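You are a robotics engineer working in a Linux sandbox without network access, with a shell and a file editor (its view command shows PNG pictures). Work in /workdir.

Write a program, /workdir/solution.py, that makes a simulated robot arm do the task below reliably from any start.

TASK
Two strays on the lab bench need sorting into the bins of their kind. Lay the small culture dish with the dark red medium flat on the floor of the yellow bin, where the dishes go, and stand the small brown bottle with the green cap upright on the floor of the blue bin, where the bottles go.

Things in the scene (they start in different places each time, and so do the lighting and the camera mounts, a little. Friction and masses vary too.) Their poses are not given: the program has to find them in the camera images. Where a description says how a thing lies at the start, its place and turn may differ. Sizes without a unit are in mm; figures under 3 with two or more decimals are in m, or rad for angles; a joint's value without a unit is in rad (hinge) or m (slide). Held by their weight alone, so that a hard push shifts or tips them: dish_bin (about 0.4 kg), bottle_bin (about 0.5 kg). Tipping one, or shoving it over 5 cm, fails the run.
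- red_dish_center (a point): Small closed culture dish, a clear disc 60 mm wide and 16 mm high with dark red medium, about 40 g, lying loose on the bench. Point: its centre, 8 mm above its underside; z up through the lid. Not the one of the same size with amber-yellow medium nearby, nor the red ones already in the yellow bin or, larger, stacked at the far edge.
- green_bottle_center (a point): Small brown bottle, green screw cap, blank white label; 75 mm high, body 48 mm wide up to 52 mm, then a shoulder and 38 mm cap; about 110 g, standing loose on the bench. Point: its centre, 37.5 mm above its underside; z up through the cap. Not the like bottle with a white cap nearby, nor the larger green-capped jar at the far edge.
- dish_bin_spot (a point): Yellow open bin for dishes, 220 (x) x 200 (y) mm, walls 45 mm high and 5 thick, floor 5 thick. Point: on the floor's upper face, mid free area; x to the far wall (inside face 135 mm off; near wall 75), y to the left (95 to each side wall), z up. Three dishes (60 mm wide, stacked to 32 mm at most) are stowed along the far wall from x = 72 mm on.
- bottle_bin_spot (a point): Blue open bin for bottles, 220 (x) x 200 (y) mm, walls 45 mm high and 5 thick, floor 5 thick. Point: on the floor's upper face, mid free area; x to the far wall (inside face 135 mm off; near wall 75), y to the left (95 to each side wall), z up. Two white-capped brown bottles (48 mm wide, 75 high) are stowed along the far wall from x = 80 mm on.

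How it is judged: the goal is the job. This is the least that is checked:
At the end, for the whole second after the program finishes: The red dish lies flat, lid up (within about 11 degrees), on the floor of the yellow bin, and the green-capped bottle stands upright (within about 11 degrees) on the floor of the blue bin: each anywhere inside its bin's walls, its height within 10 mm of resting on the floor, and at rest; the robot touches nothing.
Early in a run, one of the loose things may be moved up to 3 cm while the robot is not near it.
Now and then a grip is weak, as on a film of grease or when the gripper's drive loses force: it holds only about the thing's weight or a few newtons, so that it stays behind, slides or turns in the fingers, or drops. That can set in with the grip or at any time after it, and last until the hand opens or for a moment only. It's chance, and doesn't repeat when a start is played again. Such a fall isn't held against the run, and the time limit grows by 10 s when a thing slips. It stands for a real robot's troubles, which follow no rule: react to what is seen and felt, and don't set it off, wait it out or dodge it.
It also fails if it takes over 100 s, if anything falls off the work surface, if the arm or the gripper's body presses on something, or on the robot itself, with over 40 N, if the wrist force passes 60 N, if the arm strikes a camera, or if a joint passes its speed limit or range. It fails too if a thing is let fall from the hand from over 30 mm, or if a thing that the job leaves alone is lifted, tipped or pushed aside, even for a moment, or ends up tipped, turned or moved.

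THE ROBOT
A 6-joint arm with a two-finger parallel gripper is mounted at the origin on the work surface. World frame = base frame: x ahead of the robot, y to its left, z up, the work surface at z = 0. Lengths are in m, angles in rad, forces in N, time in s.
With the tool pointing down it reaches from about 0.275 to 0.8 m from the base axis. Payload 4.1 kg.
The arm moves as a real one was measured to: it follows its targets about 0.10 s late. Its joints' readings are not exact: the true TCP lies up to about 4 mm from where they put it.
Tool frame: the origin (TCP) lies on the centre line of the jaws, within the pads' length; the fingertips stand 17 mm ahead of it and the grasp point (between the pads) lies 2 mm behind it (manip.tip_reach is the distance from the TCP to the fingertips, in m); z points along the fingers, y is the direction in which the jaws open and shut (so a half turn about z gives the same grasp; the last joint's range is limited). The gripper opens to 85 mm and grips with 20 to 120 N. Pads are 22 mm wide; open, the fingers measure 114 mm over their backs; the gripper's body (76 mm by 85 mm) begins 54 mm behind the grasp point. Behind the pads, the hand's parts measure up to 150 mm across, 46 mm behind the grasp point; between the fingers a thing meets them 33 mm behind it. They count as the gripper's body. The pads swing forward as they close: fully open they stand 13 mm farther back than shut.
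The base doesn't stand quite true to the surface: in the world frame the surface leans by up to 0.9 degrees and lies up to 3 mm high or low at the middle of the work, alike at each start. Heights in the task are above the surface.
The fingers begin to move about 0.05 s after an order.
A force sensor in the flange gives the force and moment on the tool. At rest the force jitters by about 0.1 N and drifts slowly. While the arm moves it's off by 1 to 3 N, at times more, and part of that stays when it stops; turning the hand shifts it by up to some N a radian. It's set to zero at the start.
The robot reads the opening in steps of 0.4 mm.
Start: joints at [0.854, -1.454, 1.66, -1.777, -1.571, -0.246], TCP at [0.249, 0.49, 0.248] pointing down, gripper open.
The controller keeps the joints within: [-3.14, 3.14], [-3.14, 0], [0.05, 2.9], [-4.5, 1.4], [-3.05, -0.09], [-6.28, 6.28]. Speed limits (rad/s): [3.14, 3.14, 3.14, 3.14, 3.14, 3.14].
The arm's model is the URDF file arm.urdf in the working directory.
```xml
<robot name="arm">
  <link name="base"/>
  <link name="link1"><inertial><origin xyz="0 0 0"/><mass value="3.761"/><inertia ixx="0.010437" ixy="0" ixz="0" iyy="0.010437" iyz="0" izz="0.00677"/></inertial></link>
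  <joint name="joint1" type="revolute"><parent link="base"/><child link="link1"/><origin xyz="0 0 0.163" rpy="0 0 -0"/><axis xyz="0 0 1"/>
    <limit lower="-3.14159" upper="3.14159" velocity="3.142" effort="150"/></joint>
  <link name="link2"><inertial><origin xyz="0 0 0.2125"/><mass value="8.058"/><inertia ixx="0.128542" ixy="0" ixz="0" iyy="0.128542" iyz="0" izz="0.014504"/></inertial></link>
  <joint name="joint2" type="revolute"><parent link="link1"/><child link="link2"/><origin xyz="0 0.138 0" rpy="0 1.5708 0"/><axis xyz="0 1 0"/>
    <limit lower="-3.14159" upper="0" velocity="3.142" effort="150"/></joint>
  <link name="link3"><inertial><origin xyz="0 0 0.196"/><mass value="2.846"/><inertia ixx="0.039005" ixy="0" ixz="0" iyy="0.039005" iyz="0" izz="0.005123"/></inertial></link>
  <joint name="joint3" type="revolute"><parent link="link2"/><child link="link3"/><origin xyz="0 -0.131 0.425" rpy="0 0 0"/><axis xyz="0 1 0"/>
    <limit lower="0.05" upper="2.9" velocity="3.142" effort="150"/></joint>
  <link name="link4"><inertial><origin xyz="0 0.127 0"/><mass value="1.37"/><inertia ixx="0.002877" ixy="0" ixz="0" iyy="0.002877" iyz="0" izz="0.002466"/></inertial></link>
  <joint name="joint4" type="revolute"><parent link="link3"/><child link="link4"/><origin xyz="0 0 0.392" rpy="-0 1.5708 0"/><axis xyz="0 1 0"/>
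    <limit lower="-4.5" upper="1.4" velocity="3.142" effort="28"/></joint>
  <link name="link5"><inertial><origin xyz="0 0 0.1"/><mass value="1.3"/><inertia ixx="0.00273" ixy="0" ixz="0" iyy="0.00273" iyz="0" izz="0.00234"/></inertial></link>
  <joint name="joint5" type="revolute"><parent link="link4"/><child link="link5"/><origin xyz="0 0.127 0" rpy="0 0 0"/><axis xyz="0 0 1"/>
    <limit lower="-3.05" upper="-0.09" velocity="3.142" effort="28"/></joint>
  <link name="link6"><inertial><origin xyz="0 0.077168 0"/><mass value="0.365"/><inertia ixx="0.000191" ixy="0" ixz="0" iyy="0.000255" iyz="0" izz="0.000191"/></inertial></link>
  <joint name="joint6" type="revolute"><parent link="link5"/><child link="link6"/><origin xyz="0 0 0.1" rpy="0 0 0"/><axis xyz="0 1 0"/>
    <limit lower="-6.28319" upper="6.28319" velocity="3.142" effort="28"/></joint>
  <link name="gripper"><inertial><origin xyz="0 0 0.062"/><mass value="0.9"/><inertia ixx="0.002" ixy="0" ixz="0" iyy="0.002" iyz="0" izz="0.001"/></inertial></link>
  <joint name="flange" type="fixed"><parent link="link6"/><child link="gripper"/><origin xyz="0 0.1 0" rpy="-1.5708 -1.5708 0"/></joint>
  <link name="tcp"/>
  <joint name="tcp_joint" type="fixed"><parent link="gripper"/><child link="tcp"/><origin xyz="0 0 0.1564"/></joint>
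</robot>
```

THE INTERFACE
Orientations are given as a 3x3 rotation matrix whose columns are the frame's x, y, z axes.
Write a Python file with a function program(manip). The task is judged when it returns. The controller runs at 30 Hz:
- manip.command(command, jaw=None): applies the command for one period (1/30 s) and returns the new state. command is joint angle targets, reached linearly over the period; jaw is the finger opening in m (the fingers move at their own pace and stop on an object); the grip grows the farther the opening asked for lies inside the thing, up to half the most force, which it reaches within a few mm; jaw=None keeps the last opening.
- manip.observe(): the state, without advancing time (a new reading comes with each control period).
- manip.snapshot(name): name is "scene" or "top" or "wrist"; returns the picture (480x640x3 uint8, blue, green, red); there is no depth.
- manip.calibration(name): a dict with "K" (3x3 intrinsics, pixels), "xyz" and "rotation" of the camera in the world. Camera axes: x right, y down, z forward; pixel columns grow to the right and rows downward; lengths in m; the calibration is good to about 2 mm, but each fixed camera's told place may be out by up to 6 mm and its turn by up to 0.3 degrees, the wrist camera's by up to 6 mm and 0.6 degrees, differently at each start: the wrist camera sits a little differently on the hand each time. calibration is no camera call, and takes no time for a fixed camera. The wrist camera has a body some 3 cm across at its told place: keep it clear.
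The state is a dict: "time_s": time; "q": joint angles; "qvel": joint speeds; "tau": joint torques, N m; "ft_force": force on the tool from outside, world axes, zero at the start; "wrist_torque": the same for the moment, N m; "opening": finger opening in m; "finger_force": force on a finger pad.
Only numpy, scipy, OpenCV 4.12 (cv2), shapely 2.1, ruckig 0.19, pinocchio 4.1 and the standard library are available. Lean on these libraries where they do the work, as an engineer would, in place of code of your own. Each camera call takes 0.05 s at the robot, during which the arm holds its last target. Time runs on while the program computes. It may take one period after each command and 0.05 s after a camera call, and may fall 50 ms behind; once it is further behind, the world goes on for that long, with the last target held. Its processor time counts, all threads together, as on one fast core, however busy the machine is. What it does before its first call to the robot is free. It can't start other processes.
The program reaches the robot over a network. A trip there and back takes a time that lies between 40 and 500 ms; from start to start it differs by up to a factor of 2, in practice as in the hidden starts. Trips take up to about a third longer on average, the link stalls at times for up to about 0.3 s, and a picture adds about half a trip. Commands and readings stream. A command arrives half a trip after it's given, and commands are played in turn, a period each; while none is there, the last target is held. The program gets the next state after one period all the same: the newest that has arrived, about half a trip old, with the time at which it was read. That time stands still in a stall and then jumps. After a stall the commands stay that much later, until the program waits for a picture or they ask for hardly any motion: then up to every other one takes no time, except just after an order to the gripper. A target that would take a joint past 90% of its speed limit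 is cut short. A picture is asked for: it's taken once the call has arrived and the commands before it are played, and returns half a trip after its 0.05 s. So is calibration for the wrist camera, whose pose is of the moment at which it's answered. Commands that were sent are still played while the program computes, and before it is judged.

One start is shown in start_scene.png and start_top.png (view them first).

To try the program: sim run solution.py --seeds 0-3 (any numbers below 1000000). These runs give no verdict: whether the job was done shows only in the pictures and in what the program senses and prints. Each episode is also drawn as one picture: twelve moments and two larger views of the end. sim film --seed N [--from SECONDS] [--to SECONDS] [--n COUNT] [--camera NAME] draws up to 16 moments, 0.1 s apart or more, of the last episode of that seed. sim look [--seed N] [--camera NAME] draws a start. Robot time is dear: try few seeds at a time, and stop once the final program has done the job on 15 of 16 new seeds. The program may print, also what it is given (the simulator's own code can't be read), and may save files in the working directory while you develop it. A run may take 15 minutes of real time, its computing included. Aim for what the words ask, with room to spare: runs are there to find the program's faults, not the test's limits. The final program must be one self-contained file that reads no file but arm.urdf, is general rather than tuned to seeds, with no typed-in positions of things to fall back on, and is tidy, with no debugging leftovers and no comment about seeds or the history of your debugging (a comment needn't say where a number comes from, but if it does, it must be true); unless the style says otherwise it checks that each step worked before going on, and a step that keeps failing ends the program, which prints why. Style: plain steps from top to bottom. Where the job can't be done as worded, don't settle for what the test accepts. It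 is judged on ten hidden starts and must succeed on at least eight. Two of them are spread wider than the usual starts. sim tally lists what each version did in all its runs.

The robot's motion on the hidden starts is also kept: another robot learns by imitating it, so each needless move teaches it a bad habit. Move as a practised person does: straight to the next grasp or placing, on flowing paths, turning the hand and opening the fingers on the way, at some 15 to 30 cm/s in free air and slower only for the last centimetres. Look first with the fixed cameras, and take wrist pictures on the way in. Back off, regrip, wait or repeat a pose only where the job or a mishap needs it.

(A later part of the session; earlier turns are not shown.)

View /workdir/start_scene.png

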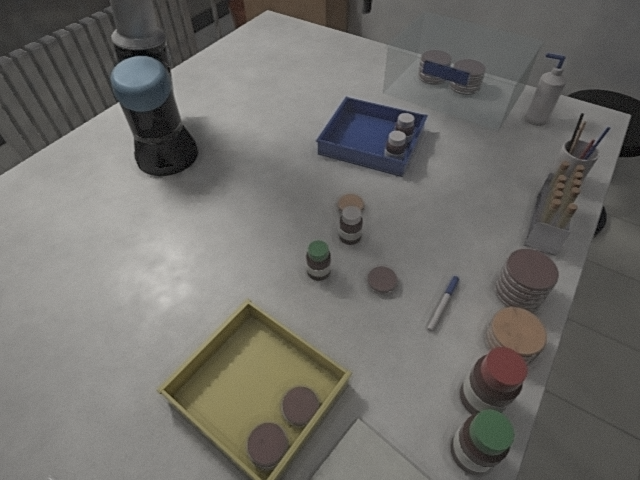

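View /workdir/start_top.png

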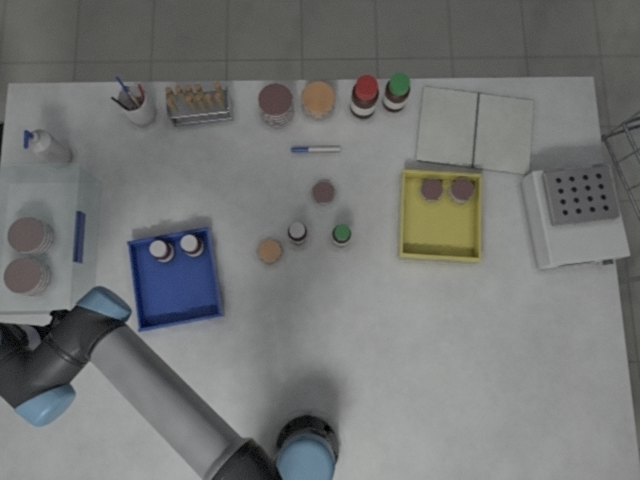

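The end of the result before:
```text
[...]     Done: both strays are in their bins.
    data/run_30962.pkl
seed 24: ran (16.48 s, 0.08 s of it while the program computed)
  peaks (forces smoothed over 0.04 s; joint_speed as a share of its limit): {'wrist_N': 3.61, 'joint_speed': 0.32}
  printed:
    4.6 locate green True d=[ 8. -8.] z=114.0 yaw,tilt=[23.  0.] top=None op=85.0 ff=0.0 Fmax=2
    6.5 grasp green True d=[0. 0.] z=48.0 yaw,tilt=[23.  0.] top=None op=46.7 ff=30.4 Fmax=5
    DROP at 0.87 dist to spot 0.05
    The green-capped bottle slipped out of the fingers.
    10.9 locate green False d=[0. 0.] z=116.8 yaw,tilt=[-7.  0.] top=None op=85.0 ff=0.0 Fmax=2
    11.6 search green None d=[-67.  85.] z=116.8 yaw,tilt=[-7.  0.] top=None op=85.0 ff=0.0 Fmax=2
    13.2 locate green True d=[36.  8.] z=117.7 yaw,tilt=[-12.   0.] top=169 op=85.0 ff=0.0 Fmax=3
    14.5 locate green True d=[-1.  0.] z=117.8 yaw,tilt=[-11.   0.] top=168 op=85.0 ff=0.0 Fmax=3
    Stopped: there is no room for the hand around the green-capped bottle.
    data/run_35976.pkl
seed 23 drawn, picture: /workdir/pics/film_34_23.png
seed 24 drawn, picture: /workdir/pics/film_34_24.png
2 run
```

```bash
cd /workdir; cat > t10.py <<'E'
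exec(open('solution.py').read().replace("best, least_misfit = middle(shape), misfit","best, least_misfit = middle(shape), misfit;G[:]=[seen_width/width,stretch,level]"))
import pickle,glob
G=[];R=[];A={}
for f in glob.glob('data/run*'):
  L,P,V=pickle.load(open(f,'rb'));yb=find_bin(View(*V[0]),'yellow',0)
  for im,c in V:
    v=View(im,c);w=c['xyz'][2]<.5;ctr=v.to_world(np.array([[320,260]]),.03)[0]
    for col,wd,h in(('red',.055,.009),('green',.039,.069)):
      if find_disc(v,col,wd,h,lambda xy:(not w or np.linalg.norm(xy-ctr)<.06) and not inside(yb.stowed,xy)) is not None:
        A.setdefault((col,'w' if w else 't' if c['xyz'][2]>1 else 's'),[]).append(G[:2])
        if w and (G[1]>.1 or abs(G[0]-1)>.07):print(f,col,np.round(G,2));R.append(im)
for k,a in A.items():print(k,len(a),np.percentile(a,[0,5,50,95,100],axis=0).T.round(2).tolist())
R=R[:3]+[pickle.load(open('data/run_35976.pkl','rb'))[2][-1][0]]
cv2.imwrite('m1.png',np.hstack(R))
E
python3 t10.py
```

View /workdir/m1.png

```text
data/run_17620.pkl green [0.92 0.11 0.04]
data/run_11543.pkl green [1.05 0.13 0.16]
data/run_11543.pkl green [1.   0.11 0.16]
('red', 't') 28 [[0.96, 0.98, 1.0, 1.0, 1.01], [0.03, 0.03, 0.04, 0.06, 0.06]]
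('green', 't') 27 [[1.0, 1.0, 1.0, 1.03, 1.03], [0.04, 0.05, 0.06, 0.08, 0.09]]
('green', 'w') 30 [[0.92, 1.0, 1.02, 1.05, 1.06], [0.03, 0.03, 0.07, 0.11, 0.13]]
('red', 'w') 33 [[1.0, 1.0, 1.01, 1.02, 1.04], [0.01, 0.01, 0.02, 0.04, 0.04]]
('red', 's') 3 [[1.0, 1.0, 1.0, 1.0, 1.0], [0.06, 0.06, 0.07, 0.08, 0.08]]
('green', 's') 1 [[1.0, 1.0, 1.0, 1.0, 1.0], [0.13, 0.13, 0.13, 0.13, 0.13]]
```

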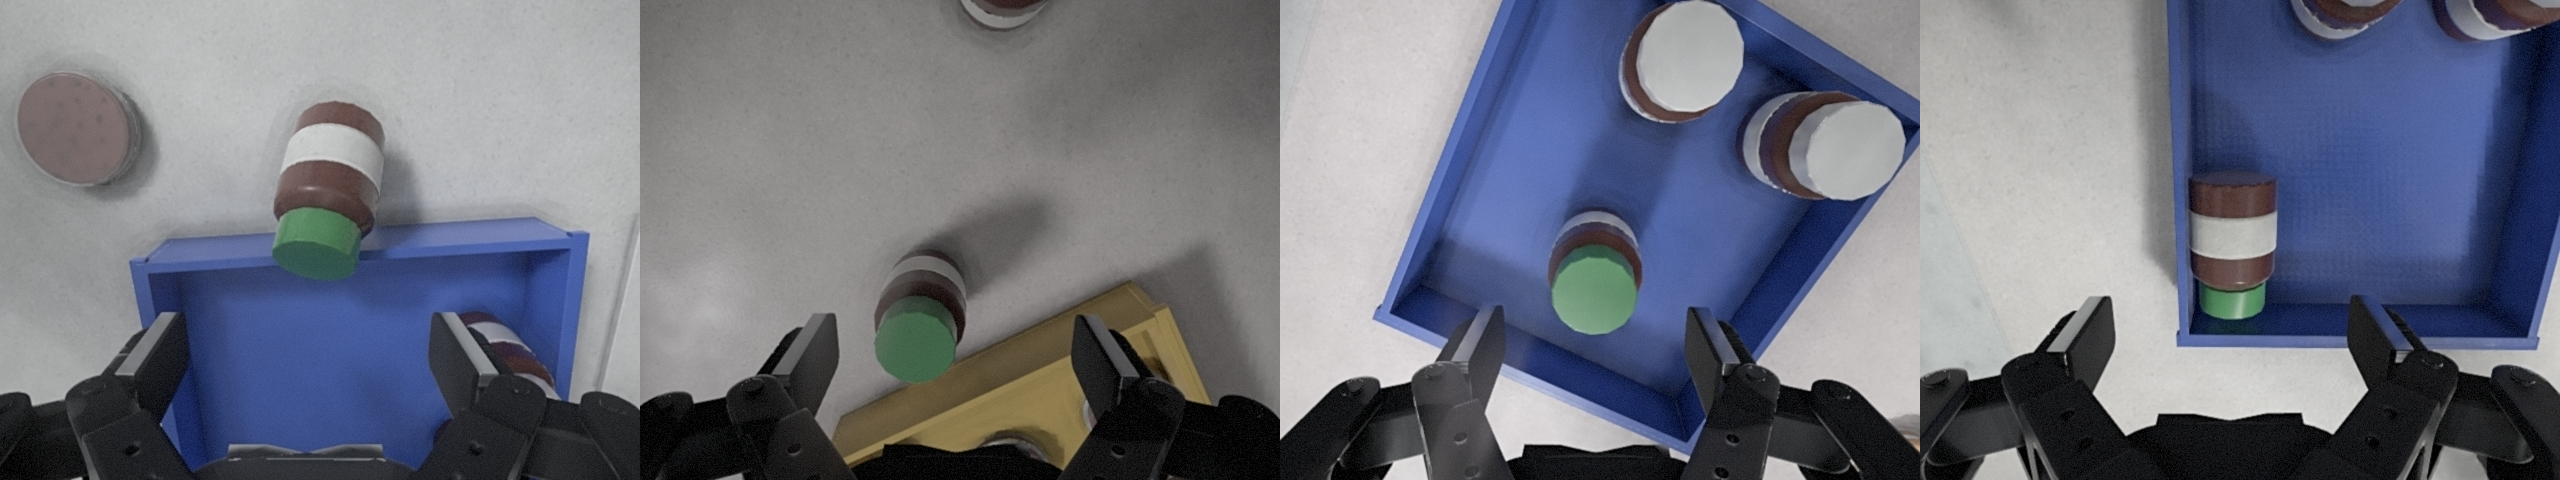

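```bash
cd /workdir; python3 - <<'E'
s=open('solution.py').read()
def rep(a,b):
    global s
    assert s.count(a)==1,a
    s=s.replace(a,b)
rep('''        turn = stray.bin.yaw - np.sign(spot[1]) * np.pi / 2 - stray.toppled
        poses = [[*spot, floor + stray.width / 2 + 0.002, wrapped(yaw + turn), 0]]
''','''        cap_way = stray.bin.yaw - np.sign(spot[1]) * np.pi / 2
        held_at = (arm.pose[:2] - stray.xy) @ heading(stray.toppled)
        xy = spot + (held_at - 0.022) * heading(cap_way)
        poses = [[*xy, floor + stray.width / 2 + 0.002, wrapped(yaw + cap_way - stray.toppled), 0]]
''')
rep('''        still_toppled = stray.toppled is not None and arm.pose[4] == 0
''','''        routine = attempt == 0 and stray.toppled is None
''')
rep('''        if placed and not still_toppled:
            return''','''        if placed and routine:
            return          # otherwise the next round looks at how it came to rest''')
rep("TRIES = 6","TRIES = 8               # looks from above per stray")
rep("buffer(-0.4 * stray.width)","buffer(-stray.width / 2)")
open('solution.py','w').write(s)
E
cat solution.py dbg_tail.py drop_tail.py > drop.py; sim run drop.py --seeds 15;sim run drop.py --seeds 23; sed -n '/-- planning/,$p' solution.py
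```

```text
seed 15: ran (48.61 s, 0.08 s of it while the program computed)
  peaks (forces smoothed over 0.04 s; joint_speed as a share of its limit): {'wrist_N': 9.49, 'joint_speed': 0.53}
  printed:
    4.7 locate green True d=[ 3. -1.] z=112.9 yaw,tilt=[63.  0.] top=None op=85.0 ff=0.0 Fmax=1
    6.6 grasp green True d=[0. 0.] z=48.0 yaw,tilt=[63.  0.] top=None op=46.7 ff=25.9 Fmax=4
    DROP at 0.37 dist to spot 0.18
    The green-capped bottle slipped out of the fingers.
    9.9 locate green False d=[0. 0.] z=111.6 yaw,tilt=[82.  0.] top=None op=85.0 ff=0.0 Fmax=1
    10.6 search green None d=[-25. -58.] z=111.6 yaw,tilt=[82.  0.] top=None op=85.0 ff=0.0 Fmax=2
    12.0 locate green True d=[ 7. 23.] z=111.0 yaw,tilt=[82.  0.] top=None op=85.0 ff=0.0 Fmax=2
    14.0 grasp green True d=[0. 0.] z=48.0 yaw,tilt=[87.  0.] top=None op=50.2 ff=23.6 Fmax=3
    16.3 touch_down green True d=[0. 0.] z=53.0 yaw,tilt=[147.   0.] top=None op=48.3 ff=57.7 Fmax=6
    17.5 locate green True d=[ 14. -16.] z=110.0 yaw,tilt=[157.   0.] top=-50 op=85.0 ff=0.0 Fmax=4
    19.8 grasp green True d=[0. 0.] z=31.1 yaw,tilt=[130.   0.] top=-50 op=46.7 ff=34.2 Fmax=4
    25.0 touch_down green True d=[0. 0.] z=30.6 yaw,tilt=[-95.   0.] top=-50 op=47.5 ff=5.2 Fmax=10
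    26.9 locate green True d=[ -1. -24.] z=110.0 yaw,tilt=[-165.    0.] top=85 op=85.0 ff=0.0 Fmax=4
    31.4 grasp green True d=[0. 0.] z=31.0 yaw,tilt=[-5.  0.] top=85 op=74.3 ff=53.2 Fmax=7
    The green-capped bottle slipped out of the fingers.
    33.2 locate green True d=[-2.  0.] z=109.7 yaw,tilt=[-5.  0.] top=86 op=85.0 ff=0.0 Fmax=2
    35.1 grasp green True d=[0. 0.] z=31.0 yaw,tilt=[-4.  0.] top=86 op=74.3 ff=53.1 Fmax=7
    36.9 touch_down green True d=[0. 0.] z=30.6 yaw,tilt=[-5.  0.] top=86 op=74.7 ff=34.3 Fmax=5
    38.1 locate green True d=[ -2. -22.] z=110.0 yaw,tilt=[-5.  0.] top=85 op=85.0 ff=0.0 Fmax=3
    40.1 grasp green True d=[0. 0.] z=31.0 yaw,tilt=[-5.  0.] top=85 op=74.3 ff=53.2 Fmax=7
    41.9 touch_down green True d=[0. 0.] z=30.6 yaw,tilt=[-5.  0.] top=85 op=74.7 ff=34.5 Fmax=8
    43.1 locate green True d=[ -2. -22.] z=110.0 yaw,tilt=[-5.  0.] top=85 op=85.0 ff=0.0 Fmax=3
    45.1 grasp green True d=[0. 0.] z=31.0 yaw,tilt=[-5.  0.] top=85 op=73.9 ff=61.5 Fmax=4
    46.9 touch_down green True d=[0. 0.] z=30.6 yaw,tilt=[-5.  0.] top=85 op=74.7 ff=34.4 Fmax=7
    Stopped: the green-capped bottle isn't in its bin after 8 tries.
    data/run_17620.pkl
seed 15 drawn, picture: /workdir/pics/film_35_15.png
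1 run
seed 23: ran (47.58 s, 0.08 s of it while the program computed)
  peaks (forces smoothed over 0.04 s; joint_speed as a share of its limit): {'wrist_N': 9.44, 'joint_speed': 0.53}
  printed:
    3.6 locate red True d=[-3. -2.] z=115.4 yaw,tilt=[63.  0.] top=None op=85.0 ff=0.0 Fmax=1
    5.3 grasp red True d=[0. 0.] z=16.0 yaw,tilt=[63.  0.] top=None op=59.4 ff=12.1 Fmax=13
    7.8 touch_down red True d=[0. 0.] z=20.8 yaw,tilt=[23.  0.] top=None op=59.4 ff=11.2 Fmax=9
    10.7 locate green True d=[2. 2.] z=113.2 yaw,tilt=[23.  0.] top=None op=85.0 ff=0.0 Fmax=3
    12.2 grasp green True d=[0. 0.] z=48.0 yaw,tilt=[23.  0.] top=None op=46.7 ff=30.2 Fmax=4
    DROP at 0.64 dist to spot 0.119
    The green-capped bottle slipped out of the fingers.
    15.7 locate green False d=[0. 0.] z=111.3 yaw,tilt=[23.  0.] top=None op=85.0 ff=0.0 Fmax=3
    16.2 search green None d=[ 52. 175.] z=111.3 yaw,tilt=[23.  0.] top=None op=85.0 ff=0.0 Fmax=3
    17.9 locate green True d=[ 6. 44.] z=113.1 yaw,tilt=[23.  0.] top=-97 op=85.0 ff=0.0 Fmax=3
    19.6 locate green True d=[ 2. -4.] z=113.6 yaw,tilt=[83.  0.] top=-97 op=85.0 ff=0.0 Fmax=2
    21.3 grasp green True d=[0. 0.] z=26.2 yaw,tilt=[83.  0.] top=-97 op=46.7 ff=35.4 Fmax=6
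    26.4 touch_down green True d=[0. 0.] z=30.6 yaw,tilt=[-98.   0.] top=-97 op=47.5 ff=6.8 Fmax=12
    28.3 locate green True d=[ -1. -28.] z=110.5 yaw,tilt=[-168.    0.] top=82 op=85.0 ff=0.0 Fmax=8
    32.4 grasp green True d=[0. 0.] z=31.0 yaw,tilt=[-8.  0.] top=82 op=73.9 ff=63.4 Fmax=12
    The green-capped bottle slipped out of the fingers.
    33.9 locate green True d=[-7. -0.] z=110.2 yaw,tilt=[-8.  0.] top=81 op=85.0 ff=0.0 Fmax=6
    35.5 grasp green True d=[0. 0.] z=31.0 yaw,tilt=[-9.  0.] top=81 op=73.9 ff=61.0 Fmax=10
    37.1 touch_down green True d=[0. 0.] z=30.8 yaw,tilt=[-8.  0.] top=81 op=74.7 ff=36.1 Fmax=12
    38.3 locate green True d=[ -3. -24.] z=110.5 yaw,tilt=[-8.  0.] top=82 op=85.0 ff=0.0 Fmax=5
    40.0 grasp green True d=[0. 0.] z=31.0 yaw,tilt=[-8.  0.] top=82 op=73.9 ff=63.4 Fmax=11
    41.6 touch_down green True d=[0. 0.] z=30.8 yaw,tilt=[-8.  0.] top=82 op=74.7 ff=34.0 Fmax=12
    42.8 locate green True d=[ -3. -24.] z=110.5 yaw,tilt=[-8.  0.] top=82 op=85.0 ff=0.0 Fmax=5
    44.4 grasp green True d=[0. 0.] z=31.0 yaw,tilt=[-8.  0.] top=82 op=74.3 ff=37.7 Fmax=36
    46.0 touch_down green True d=[0. 0.] z=30.8 yaw,tilt=[-8.  0.] top=82 op=74.7 ff=33.7 Fmax=11
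    Stopped: the green-capped bottle isn't in its bin after 8 tries.
    data/run_30962.pkl
seed 23 drawn, picture: /workdir/pics/film_36_23.png
1 run
# ---------------------------------------------------------------- planning

def passing_jaw(span):
    return min(span + JAW_PLAY, OPEN)


def hand_boxes(span, holding=None):
    """The hand opened about a span, as boxes in the tool frame: x centre, half x, half y, front z."""
    jaw = passing_jaw(span) / 2
    boxes = [[0, 0.011, jaw + 0.008, 0.014],        # pads
             [0, 0.014, jaw + 0.015, -0.004],       # fingers
             [0, 0.019, jaw + 0.026, -0.024],       # knuckles
             [0, 0.020, 0.075, -0.038],             # linkage
             [0, 0.038, 0.043, -0.054],             # body
             [0.077, 0.020, 0.020, -0.105]]         # camera
    if holding:
        boxes.append([0, holding.width / 2, span / 2, holding.grip_height + 0.01])
    return np.array(boxes)


def points_of(obstacles, but):
    return np.vstack([points for name, points in obstacles.items() if name != but.name])


def clearance(poses, boxes, points):
    """For each pose, the least distance from the hand to the obstacle points."""
    low, high = poses[:, :2].min(axis=0) - 0.2, poses[:, :2].max(axis=0) + 0.2
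    points = points[np.all((low < points[:, :2]) & (points[:, :2] < high), axis=1)]
    local = (points - poses[:, None, :3]) @ np.array([hand_rotation(pose) for pose in poses])
    x, y, z = np.float32(local).transpose(2, 0, 1)
    centre, half_x, half_y, front = np.float32(boxes).T[..., None, None]
    gaps = (np.abs(x - centre) - half_x, np.abs(y) - half_y, z - front)
    return np.sqrt(sum(np.maximum(gap, 0) ** 2 for gap in gaps).min(axis=(0, 2), initial=1))


def arm_fits(pose, bins):
    """Whether the arm reaches a tilted pose with its wrist high and clear of the bench's cluttered ends."""
    swing = np.arctan2(pose[1], pose[0]) - 0.25
    try:
        q = joints_for(pose, np.array([swing, -1.3, 1.8, -2.07, -1.57, swing - pose[3]]))
    except Failure:
        return False
    wrist = np.array([DATA.oMi[joint].translation for joint in (4, 5, 6)])
    right, left = sorted(b.centre[1] for b in bins)
    return (np.all((MODEL.lowerPositionLimit + 0.35 < q) & (q < MODEL.upperPositionLimit - 0.3))
            and wrist[:, 2].min() > 0.15 and right - 0.12 < wrist[2, 1] < left + 0.06)


def roomiest(poses, yaw, boxes, points, enough):
    """The pose that leaves the descending hand enough room for the least turn, and its room."""
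    if not poses:
        return None, 0
    poses = np.array(poses)
    lifts = (0, 0.02, 0.04, 0.06) if poses[:, 4].any() else (0,)
    room = np.min([clearance(poses + [0, 0, lift, 0, 0], boxes, points) for lift in lifts], axis=0)
    best = np.argmax(np.minimum(room, enough) - 0.004 * np.abs(poses[:, 3] - yaw))
    return poses[best], room[best]


def all_round(xy, z, yaw, tilt=0.0):
    """The poses at one place, in steps of 5 degrees from the present yaw."""
    yaws = yaw + np.radians(np.arange(-360, 361, 5))
    return [np.array([*xy, z, turned, tilt]) for turned in yaws if abs(turned) < 3.3]


def best_grasp(stray, scene, yaw, enough=0.03):
    """A grasp's pose, its room and the span between the pads.

    A toppled bottle is taken with the hand leaning over its cap, ready to turn it upright; where
    that doesn't fit, from straight above, across it or end to end, to move it into the open.
    """
    def choose(poses, span):
        return *roomiest(poses, yaw, hand_boxes(span), points_of(scene.obstacles, but=stray), enough), span

    def fitting(poses):
        return [np.array(pose) for pose in poses if abs(pose[3]) < 3.3 and arm_fits(pose, scene.bins)]

    floor = floor_z(stray.xy, scene.bins)
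    if stray.toppled is None:
        return choose(all_round(stray.xy, floor + stray.grip_height, yaw), stray.width)
    z = floor + stray.width / 2 + 0.002
    xy = stray.xy + (LYING_GRIP - stray.height / 2) * heading(stray.toppled)
    leaning = choose(fitting([*xy, z, stray.toppled + n * np.pi, lean * (-1) ** n]
                             for lean in np.radians([42, 50, 35, 28]) for n in range(-2, 3)), stray.width)
    if leaning[1] > 0.006:
        return leaning
    near_base = stray.xy - 0.018 * heading(stray.toppled)
    from_above = [choose([[*at, z, wrapped(stray.toppled + turn + half), 0] for half in (0, np.pi)], span)
                  for at, turn, span in ((stray.xy, 0, stray.width), (near_base, 0, stray.width),
                                         (stray.xy, np.pi / 2, stray.height))]
    return max(leaning, *from_above, key=lambda option: (option[0] is not None, option[1]))


def arch(start, goal, boxes, points):
    """A path over or past what is in the way, as low and with corners as round as there is room for."""
    span = max(np.linalg.norm(goal[:2] - start[:2]), 1e-6)
    sideways = np.array([start[1] - goal[1], goal[0] - start[0], 0, 0, 0])

    def poses(share, z, bow):
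        path = start + np.outer(share, goal - start) + np.outer(4 * bow * share * (1 - share), sideways)
        path[:, 2] = z
        return path

    def lowest(bow):
        z = max(start[2], goal[2])
        while (room := clearance(poses(np.linspace(0, 1, 25), z, bow), boxes, points).min()) < 0.019:
            z += 0.021 - room
        return z, bow

    top, bow = min(map(lowest, (0, 0.07, -0.07, 0.14, -0.14)), key=lambda way: way[0] + 0.12 * abs(way[1]))

    def corner(end, share):
        """From one end of the path up to the top."""
        t = np.linspace(0, 1, 25)
        for length in (0.16, 0.09, 0.05, 0.025, 0.01):
            part = min(length / span, 0.5)
            path = poses(np.abs(share - part * t ** 2), top - (top - end[2]) * (1 - t) ** 2, bow)
            room = clearance(path, boxes, points)
            if room.min() >= min(0.018, room[0] - 0.002):
                break
        return path

    return np.vstack([corner(start, 0), corner(goal, 1)[::-1]])


def descent(start, goal, aligned_at):
    """A path down that has shifted and turned to the goal by the height aligned_at."""
    t = np.linspace(0, 1, 20)
    path = goal + np.outer((1 - t) ** 2, start - goal)
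    path[:, 2] = start[2] + (aligned_at - start[2]) * t ** 2
    return np.vstack([path, goal])


def raised(pose, z):
    return np.array([pose[0], pose[1], max(pose[2], z), pose[3], pose[4]])


def in_best_order(scene, start):
    """The strays in the order with the shorter way, unless one hems the other in."""
    def cost(order):
        first, second = order
        stops = [start[:2], first.xy, first.bin.spot, second.xy, second.bin.spot]
        _, room, _ = best_grasp(first, scene, start[3])
        return np.linalg.norm(np.diff(stops, axis=0), axis=1).sum() + 50 * max(0, 0.028 - room)

    return min(scene.strays, scene.strays[::-1], key=cost)


# ---------------------------------------------------------------- moving

class Arm:
    def __init__(self, manip):
        self.manip = manip
        self.K, self.mount = wrist_mount(manip)
        self.state = manip.observe()
        self.q = self.state["q"]
        self.jaw = OPEN
        hand = tcp_frame(self.q)
        self.pose = np.r_[hand.translation, np.arctan2(hand.rotation[1, 0], hand.rotation[0, 0]), 0]

    def step(self, pose):
        self.pose, self.q = pose, joints_for(pose, self.q)
        self.state = self.manip.command(self.q, self.jaw)

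    def wait(self, seconds, until=lambda: False):
        """Hold still; True as soon as `until` holds."""
        for _ in range(round(seconds / DT)):
            self.step(self.pose)
            if until():
                return True
        return False

    def follow(self, path, speed=SPEED, jaw=None, abort=lambda: False):
        """Run along a path, jaw(pose) giving the opening. Brakes and returns False on `abort`."""
        path = np.vstack([self.pose, path])
        steps = np.diff(path, axis=0) * [1, 1, 1, TURN_LENGTH, TILT_LENGTH]
        way = np.r_[0, np.cumsum(np.linalg.norm(steps, axis=1) + 1e-9)]
        move, timing = ruckig.InputParameter(1), ruckig.Trajectory(1)
        move.current_position, move.target_position = [0], [way[-1]]
        move.max_velocity, move.max_jerk = [speed], [5]
        move.max_acceleration, move.min_acceleration = [0.8], [-0.5]
        ruckig.Ruckig(1).calculate(move, timing)
        done = [timing.at_time(min(max(t, 0), timing.duration))[0][0]
                for t in np.arange(0, timing.duration + 2 * DT, DT)]
        poses = np.transpose([np.interp(done, way, column) for column in path.T])
        poses = gaussian_filter1d(poses, 1.2, axis=0, mode="nearest")
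        poses[-1] = path[-1]
        index, pace, aborted = 0.0, 1.0, False
        while index < len(poses) - 1 and pace > 0:
            aborted = aborted or abort()
            pace -= 0.125 * aborted
            index += pace
            pose = np.array([np.interp(index, range(len(poses)), column) for column in poses.T])
            if jaw:
                self.jaw = jaw(pose)
            self.step(pose)
        return not aborted

    def position(self):
        """Where the newest reading puts the TCP."""
        return tcp_frame(self.state["q"]).translation

    def look(self):
        self.wait(0.1)      # the arm runs this much behind its targets
        image = self.manip.snapshot("wrist")
        camera = tcp_frame(self.q) * self.mount
        view = View(image, {"K": self.K, "xyz": camera.translation, "rotation": camera.rotation})
        view.light[FINGER_ROW:] = np.median(view.light[::8, ::8])   # fingers aren't brown glass
        return view


# ---------------------------------------------------------------- the steps

def survey(manip):
    """Find the bins, the strays and the obstacles; the scene camera helps out the top one."""
    views = {}

    def need(name, find):
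        for camera in ("top", "scene"):
            if camera not in views:
                views[camera] = fixed_view(manip, camera)
            found = find(views[camera])
            if found is not None:
                return found
        raise Failure(f"neither fixed camera shows the {name}")

    yellow = need("yellow bin", lambda view: find_bin(view, "yellow", stowed_height=0.037))
    blue = need("blue bin", lambda view: find_bin(view, "blue", stowed_height=0.080))
    bins = [yellow, blue]
    strays = [Stray("red dish", "red", mark_width=0.055, mark_height=0.009,
                    width=0.060, height=0.016, grip_height=0.016, carry_speed=0.26, bin=yellow),
              Stray("green-capped bottle", "green", mark_width=0.039, mark_height=0.069,
                    width=0.048, height=0.075, grip_height=0.048, carry_speed=0.19, bin=blue)]
    scene = Scene(bins, strays, find_obstacles(views["top"], bins))
    for stray in strays:
        note_stray(stray, scene, need(stray.name, lambda view: find_stray(view, stray, bins)))
    return scene


def note_stray(stray, scene, xy, toppled=None):
    stray.xy, stray.toppled = xy, toppled
    stray.in_bin = toppled is None and inside(stray.bin.outline.buffer(-stray.width / 2), xy)
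    scene.obstacles[stray.name] = rim(disc(xy, stray.width), stray.height + BIN_FLOOR * stray.in_bin)


def align(scene, offset):
    """Take the top camera's offset out of the scene. A large offset means the stray was moved instead."""
    if scene.aligned or np.linalg.norm(offset) > 0.014:
        return
    scene.aligned = True
    for b in scene.bins:
        b.centre = b.centre + offset
    for points in scene.obstacles.values():
        points[:, :2] += offset
    for stray in scene.strays:
        note_stray(stray, scene, stray.xy if stray.in_bin else stray.xy + offset)


def go_over(arm, stray, scene):
    """Leave whatever is between the fingers and come over the stray, turned to grasp it."""
    grasp_pose, _, _ = best_grasp(stray, scene, arm.pose[3])
    hover = np.array([*stray.xy, HOVER, grasp_pose[3], 0])
    points = np.vstack(list(scene.obstacles.values()))
    close_by = np.linalg.norm(points[:, :2] - arm.pose[:2], axis=1) < 0.045
    clear = raised(arm.pose, points[close_by, 2].max(initial=0) + 0.02)
    arm.follow(arch(clear, hover, hand_boxes(OPEN), points),
               jaw=lambda pose: OPEN if pose[2] > min(clear[2], HOVER) - 0.005 else arm.jaw)


def locate(arm, stray, scene, first_look):
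    """Find the stray with the wrist camera. False if it doesn't show whole."""
    view = arm.look()
    xy, toppled = find_stray(view, stray, scene.bins, within=0.2), None
    if xy is None and stray.colour == "green":
        xy, toppled = find_toppled_bottle(view, scene.bins) or (None, None)
    if xy is None:
        return False
    if first_look:
        align(scene, xy - stray.xy)
    note_lookalikes(view, open_bench(disc(xy, 0.30), scene.bins), scene.obstacles)
    note_stray(stray, scene, xy, toppled)
    return True


def search(arm, stray, scene):
    """Get a rough place for a lost stray from any camera, if need be with the hand raised."""
    for height in (HOVER, 0.28):
        arm.follow(raised(arm.pose, height))
        for camera in ("wrist", "top", "scene"):
            view = arm.look() if camera == "wrist" else fixed_view(arm.manip, camera)
            xy = find_stray(view, stray, scene.bins)
            if xy is None and stray.colour == "green":
                xy = find_green_patch(view)
            if xy is not None:
                note_stray(stray, scene, xy)
                return
    raise Failure(f"no camera shows the {stray.name} where it could be picked up")


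def grasp(arm, stray, scene):
    """Go down and close the fingers. True if they hold something of the stray's width firmly."""
    pose, room, stray.span = best_grasp(stray, scene, arm.pose[3], enough=0.018)
    if room < 0.002:
        raise Failure(f"there is no room for the hand around the {stray.name}")
    arm.jaw = passing_jaw(stray.span)
    arm.follow(descent(arm.pose, pose, aligned_at=0.095), speed=0.18)
    arm.jaw = stray.span - FIRM
    firm = arm.wait(1.5, until=lambda: arm.state["finger_force"] > 12
                    and abs(arm.state["opening"] - stray.span) < 0.003)
    if not firm:
        print(f"No firm grip on the {stray.name}.")
    return firm


def way_to_bin(arm, stray, scene):
    """The path from the grasp to the bin's floor."""
    boxes, points = hand_boxes(stray.span, holding=stray), points_of(scene.obstacles, but=stray)
    spot, (yaw, tilt) = stray.bin.spot, arm.pose[3:]
    floor = bench_z(spot) + BIN_FLOOR
    if stray.toppled is None:
        poses = all_round(spot, floor + stray.grip_height, yaw)
    elif tilt:      # a quarter turn stands the bottle up
        poses = all_round(spot, floor + LYING_GRIP, yaw, tilt - np.sign(tilt) * np.pi / 2)
        poses = [pose for pose in poses if arm_fits(pose, scene.bins)]
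    else:           # lay it down for a leaning grasp, its cap towards the middle of the bench
        cap_way = stray.bin.yaw - np.sign(spot[1]) * np.pi / 2
        held_at = (arm.pose[:2] - stray.xy) @ heading(stray.toppled)
        xy = spot + (held_at - 0.022) * heading(cap_way)
        poses = [[*xy, floor + stray.width / 2 + 0.002, wrapped(yaw + cap_way - stray.toppled), 0]]
    goal, _ = roomiest(poses, yaw, boxes, points, enough=0.022)
    if goal is None:
        raise Failure(f"the arm has no posture in which to set the {stray.name} down")
    straight = 0.012 if stray.toppled is None else 0.09
    path = arch(raised(arm.pose, arm.pose[2] + straight), raised(goal, goal[2] + straight), boxes, points)
    return np.vstack([path, goal])


def carry(arm, stray, scene):
    """Take the stray to its bin and set it down. True if it stayed in the grip and met the floor."""
    path = way_to_bin(arm, stray, scene)
    goal, loads = path[-1, :3], []

    def empty():
        return arm.state["finger_force"] < 1 and arm.state["opening"] < stray.span - 0.0012

    def jaw(pose):
        if empty():         # don't come down on it with the fingers shut
            return passing_jaw(stray.span)
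        if np.linalg.norm(pose[:3] - goal) < 0.02 <= np.linalg.norm(arm.pose[:3] - goal):
            return arm.jaw + np.clip((arm.state["finger_force"] - EASED) / GRIP_RATE, 0, 0.7 * FIRM)
        return arm.jaw

    def track_until_empty():
        loads.append(arm.state["ft_force"][2])
        stray.xy = arm.position()[:2]
        return empty()

    if not arm.follow(path, stray.carry_speed, jaw, abort=track_until_empty):
        print(f"The {stray.name} slipped out of the fingers.")
        return False
    stray.xy = stray.bin.spot
    return touch_down(arm, stray, free_load=np.median(loads[-15:]))


def touch_down(arm, stray, free_load):
    """Creep down until the floor pushes back, never ordering much beyond the newest reading."""
    lowest = arm.pose[2] - 0.0035
    for _ in range(round(2 / DT)):
        if arm.state["ft_force"][2] - free_load > 4:
            return arm.state["finger_force"] > 2
        if arm.position()[2] < lowest + 0.0005:
            break
        z = max(arm.pose[2] - 0.006 * DT, arm.position()[2] - 0.001, lowest)
        arm.step(np.r_[arm.pose[:2], min(z, arm.pose[2]), arm.pose[3:]])
    print(f"The {stray.name} wasn't felt to touch down.")
    return False


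def release(arm, stray):
    arm.jaw = passing_jaw(stray.span)
    arm.wait(0.15)


def stow(arm, stray, scene):
    """Bring one stray into its bin, looking for it afresh after any mishap."""
    for attempt in range(TRIES):
        go_over(arm, stray, scene)
        if not locate(arm, stray, scene, first_look=attempt == 0):
            search(arm, stray, scene)
            continue
        if stray.in_bin:
            return
        if np.linalg.norm(stray.xy - arm.pose[:2]) > (0.055 if stray.toppled is None else 0.03):
            continue        # seen too far aside for a true grasp
        placed = grasp(arm, stray, scene) and carry(arm, stray, scene)
        routine = attempt == 0 and stray.toppled is None
        release(arm, stray)
        note_stray(stray, scene, stray.xy)
        if placed and routine:
            return          # otherwise the next round looks at how it came to rest
    raise Failure(f"the {stray.name} isn't in its bin after {TRIES} tries")


def seen_in_bin(arm, stray, scene):
    """Check by camera that the stray is flat or upright where it was put."""
    below = np.linalg.norm(stray.xy - arm.pose[:2]) < 0.1
    for camera in ("wrist", "scene") if below else ("top", "scene"):
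        view = arm.look() if camera == "wrist" else fixed_view(arm.manip, camera)
        if find_stray(view, stray, scene.bins, within=0.025) is not None:
            return True
    return False


def rise(arm):
    """Lift the hand clear of the bin, ending with the fingers pointing down."""
    clear = raised(arm.pose, HOVER)
    arm.follow([clear, np.r_[clear[:4], 0]])


def program(manip):
    try:
        scene = survey(manip)
        arm = Arm(manip)
        to_do = in_best_order(scene, arm.pose)
        for _ in range(2):
            for stray in to_do:
                stow(arm, stray, scene)
            rise(arm)
            to_do = [stray for stray in to_do if not seen_in_bin(arm, stray, scene)]
            if not to_do:
                print("Done: both strays are in their bins.")
                return
        raise Failure(f"the {to_do[0].name} doesn't show the right way up in its bin")
    except Failure as why:
        print(f"Stopped: {why}.")
```

```bash
cd /workdir; python3 t6.py data/run_17620.pkl 0 5000 2 | awk '$2>31.2 && $2<32.3'; python3 t6.py data/run_30962.pkl 0 5000 2 | awk '$2>32.2 && $2<33.1'
python3 - <<'E'
s=open('solution.py').read()
def rep(a,b):
    global s
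    assert s.count(a)==1,a
    s=s.replace(a,b)
def between(a,b,new):
    global s
    i=s.index(a);j=s.index(b,i)
    s=s[:i]+new+s[j:]
between("def best_grasp","def arch",'''def choose_grasp(poses, span, stray, scene, yaw, enough):
    points = points_of(scene.obstacles, but=stray)
    return Grasp(*roomiest(poses, yaw, hand_boxes(span), points, enough), span)


def leaning_grasp(stray, xy, cap_way, scene, yaw, enough=0.03):
    """For a bottle lying at xy: the hand leans over its cap, ready to turn it upright."""
    place = [*(xy + (LYING_GRIP - stray.height / 2) * heading(cap_way)), floor_z(xy, scene.bins) + LYING_Z]
    poses = [[*place, wrapped(cap_way + half), side * lean]
             for lean in np.radians([42, 50, 35, 28]) for half, side in ((0, 1), (np.pi, -1))]
    poses = [pose for pose in poses if arm_fits(pose, scene.bins)]
    return choose_grasp(poses, stray.width, stray, scene, yaw, enough)


def best_grasp(stray, scene, yaw, enough=0.03):
    """From above, or leaning for a toppled bottle.

    Where leaning doesn't fit, the bottle is taken across or end to end, to move it into the open.
    """
    floor = floor_z(stray.xy, scene.bins)
    if stray.toppled is None:
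        poses = all_round(stray.xy, floor + stray.grip_height, yaw)
        return choose_grasp(poses, stray.width, stray, scene, yaw, enough)
    leaning = leaning_grasp(stray, stray.xy, stray.toppled, scene, yaw, enough)
    if leaning.room > 0.005:
        return leaning
    options = []
    for shift, turn, span in ((0, 0, stray.width), (-0.018, 0, stray.width), (0, np.pi / 2, stray.height)):
        place = [*(stray.xy + shift * heading(stray.toppled)), floor + LYING_Z]
        poses = [[*place, wrapped(stray.toppled + turn + half), 0] for half in (0, np.pi)]
        options.append(choose_grasp(poses, span, stray, scene, yaw, enough))
    return max(options, key=lambda option: min(option.room, 0.01))


def roomy_lie(stray, scene):
    """The place and cap direction in the bin that leave the most room for a leaning grasp."""
    ways = stray.bin.yaw + np.radians(np.arange(0, 360, 20))
    lies = [(stray.bin.spot - 0.022 * heading(way), way) for way in ways]
    return max(lies, key=lambda lie: leaning_grasp(stray, *lie, scene, 0).room)


''')
between("    else:           # lay it","    goal, _ = roomiest",'''    else:           # lay it down for a leaning grasp
        xy, cap_way = roomy_lie(stray, scene)
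        held_at = (arm.pose[:2] - stray.xy) @ heading(stray.toppled)
        poses = [[*(xy + held_at * heading(cap_way)), floor + LYING_Z,
                  wrapped(yaw + cap_way - stray.toppled), 0]]
''')
rep("@dataclass\nclass Bin",'''class Grasp(NamedTuple):
    pose: np.ndarray
    room: float             # from the hand to the nearest obstacle
    span: float             # between the pads


@dataclass
class Bin''')
rep("import combinations\n","import combinations\nfrom typing import NamedTuple\n")
rep("TRIES = 8","LYING_Z = 0.026         # and this high over what it lies on\nTRIES = 8")
rep("GRIP_RATE = 16000","GRIP_RATE = 18000")
rep("_, room, _ = best_grasp(first, scene, start[3])","room = best_grasp(first, scene, start[3]).room")
rep('''    grasp_pose, _, _ = best_grasp(stray, scene, arm.pose[3])
    hover = np.array([*stray.xy, HOVER, grasp_pose[3], 0])''','''    hover = np.array([*stray.xy, HOVER, best_grasp(stray, scene, arm.pose[3]).pose[3], 0])''')
open('solution.py','w').write(s)
E
cat > t5.py <<'E'
from solution import *
import pickle,glob,time
class M:
    def __init__(s,d):s.d=d
    def snapshot(s,n):return s.d[0]
    def calibration(s,n):return s.d[1]
for f in sorted(glob.glob('data/run*')):
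    sc=survey(M(pickle.load(open(f,'rb'))[2][0]));s=sc.strays[1];t=time.time();l=roomy_lie(s,sc);g=leaning_grasp(s,*l,sc,0)
    print(s.bin.spot.round(2),round(np.degrees(l[1]-s.bin.yaw)),round(g.room*1e3),g.pose is not None and np.degrees(g.pose[4]).round(),round(time.time()-t,2))
E
python3 t5.py
```

```text
806 31.22 [ 516. -406.   36.] v=0.00 j=73.0 z=36.4 op=85.0 ff=0.0 [ 0.9 -1.   0.8]
808 31.28 [ 516. -406.   36.] v=0.00 j=73.0 z=36.3 op=81.6 ff=0.0 [ 1.1 -1.4  1. ]
810 31.35 [ 516. -406.   36.] v=0.00 j=73.0 z=36.5 op=74.3 ff=53.2 [ 0.2 -3.   6.1]
812 31.42 [ 516. -406.   37.] v=0.01 j=73.0 z=36.7 op=73.9 ff=65.5 [ 0.8 -1.2  5.1]
814 31.48 [ 516. -406.   39.] v=0.04 j=73.0 z=36.7 op=73.9 ff=65.5 [ 1.2 -1.   5.4]
816 31.54 [ 516. -406.   44.] v=0.08 j=73.0 z=36.7 op=73.9 ff=66.5 [ 1.2 -2.   4.6]
818 31.62 [ 516. -406.   52.] v=0.13 j=73.0 z=36.7 op=74.7 ff=28.0 [ 1.3 -1.7  1.5]
820 31.69 [ 516. -406.   62.] v=0.17 j=73.0 z=36.4 op=75.1 ff=6.7 [ 0.5 -2.   1.3]
822 31.75 [ 516. -406.   75.] v=0.19 j=73.0 z=36.5 op=75.1 ff=6.4 [ 1.2 -1.4  0.4]
824 31.82 [ 516. -406.   87.] v=0.19 j=73.0 z=36.9 op=75.1 ff=6.3 [ 1.  -1.   0.2]
826 31.88 [ 516. -406.  100.] v=0.19 j=73.0 z=39.0 op=75.1 ff=5.9 [ 1.  -1.4 -0.4]
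828 31.95 [ 516. -406.  112.] v=0.19 j=73.0 z=43.6 op=75.1 ff=4.9 [ 1.  -1.8 -1.2]
830 32.02 [ 515. -405.  121.] v=0.09 j=73.0 z=52.4 op=75.1 ff=3.3 [ 1.  -1.7 -0.1]
832 32.09 [ 515. -404.  116.] v=0.12 j=73.0 z=63.0 op=73.5 ff=0.0 [ 1.4 -1.5  0.3]
834 32.15 [ 515. -404.  106.] v=0.14 j=85.0 z=73.5 op=73.2 ff=0.0 [ 1.5 -1.2  0.9]
836 32.21 [ 515. -404.   99.] v=0.09 j=85.0 z=84.5 op=73.2 ff=0.0 [ 1.1 -2.8  1.1]
838 32.28 [ 515. -404.   95.] v=0.05 j=85.0 z=98.7 op=73.2 ff=0.0 [ 1.7 -2.   0.7]
880 32.25 [ 439. -361.   36.] v=0.00 j=73.0 z=35.8 op=84.6 ff=0.0 [-2.6 -4.3  0.1]
882 32.32 [ 439. -361.   36.] v=0.00 j=73.0 z=35.8 op=76.2 ff=2.0 [-2.8 -5.3  2. ]
884 32.39 [ 439. -361.   36.] v=0.00 j=73.0 z=36.3 op=73.9 ff=64.6 [-2.2 -3.1  7.8]
886 32.46 [ 439. -361.   37.] v=0.02 j=73.0 z=36.3 op=73.9 ff=64.8 [-2.4 -3.1  7.9]
888 32.52 [ 439. -361.   40.] v=0.06 j=73.0 z=36.3 op=73.9 ff=65.9 [-1.7 -4.4  5.8]
890 32.59 [ 439. -361.   47.] v=0.11 j=73.0 z=36.1 op=74.7 ff=11.9 [-2.4 -5.3  0.6]
892 32.66 [ 439. -361.   56.] v=0.15 j=73.0 z=36.3 op=75.1 ff=5.7 [-2.8 -5.4 -0.5]
894 32.72 [ 439. -361.   68.] v=0.18 j=73.0 z=37.5 op=75.1 ff=5.1 [-1.8 -5.  -1.3]
896 32.79 [ 439. -361.   80.] v=0.19 j=73.0 z=41.7 op=75.1 ff=4.4 [-2.2 -4.8 -1.1]
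898 32.86 [ 439. -361.   93.] v=0.19 j=73.0 z=48.7 op=75.1 ff=3.5 [-1.4 -5.4 -1.3]
900 32.92 [ 439. -361.  106.] v=0.19 j=73.0 z=58.4 op=74.7 ff=2.8 [-1.4 -5.1 -1.4]
902 32.99 [ 439. -360.  117.] v=0.15 j=85.0 z=70.0 op=73.2 ff=0.0 [-1.1 -5.2 -0.1]
904 33.05 [ 438. -359.  122.] v=0.06 j=85.0 z=80.9 op=73.2 ff=0.0 [-2.2 -5.2  0. ]
[ 0.49 -0.32] 180 27 -28.0 0.02
[0.54 0.34] 180 27 -28.0 0.02
[ 0.51 -0.38] 180 27 -28.0 0.02
[ 0.51 -0.38] 180 27 -28.0 0.02
[0.54 0.3 ] 180 27 -28.0 0.02
[0.53 0.28] 180 27 -28.0 0.02
[ 0.44 -0.33] 180 27 -28.0 0.02
[0.43 0.3 ] 180 27 -28.0 0.02
[0.45 0.4 ] 180 27 -28.0 0.02
[0.52 0.36] 180 27 -28.0 0.02
[ 0.38 -0.33] 180 27 -28.0 0.02
[0.57 0.35] 180 27 -28.0 0.02
[0.55 0.37] 180 27 -28.0 0.02
[0.52 0.37] 180 27 -28.0 0.02
[ 0.44 -0.19] 180 27 -28.0 0.02
[ 0.43 -0.26] 180 27 -28.0 0.02
[ 0.48 -0.34] 180 27 -28.0 0.02
[0.57 0.3 ] 180 27 -28.0 0.02
[ 0.52 -0.3 ] 180 27 -28.0 0.02
```

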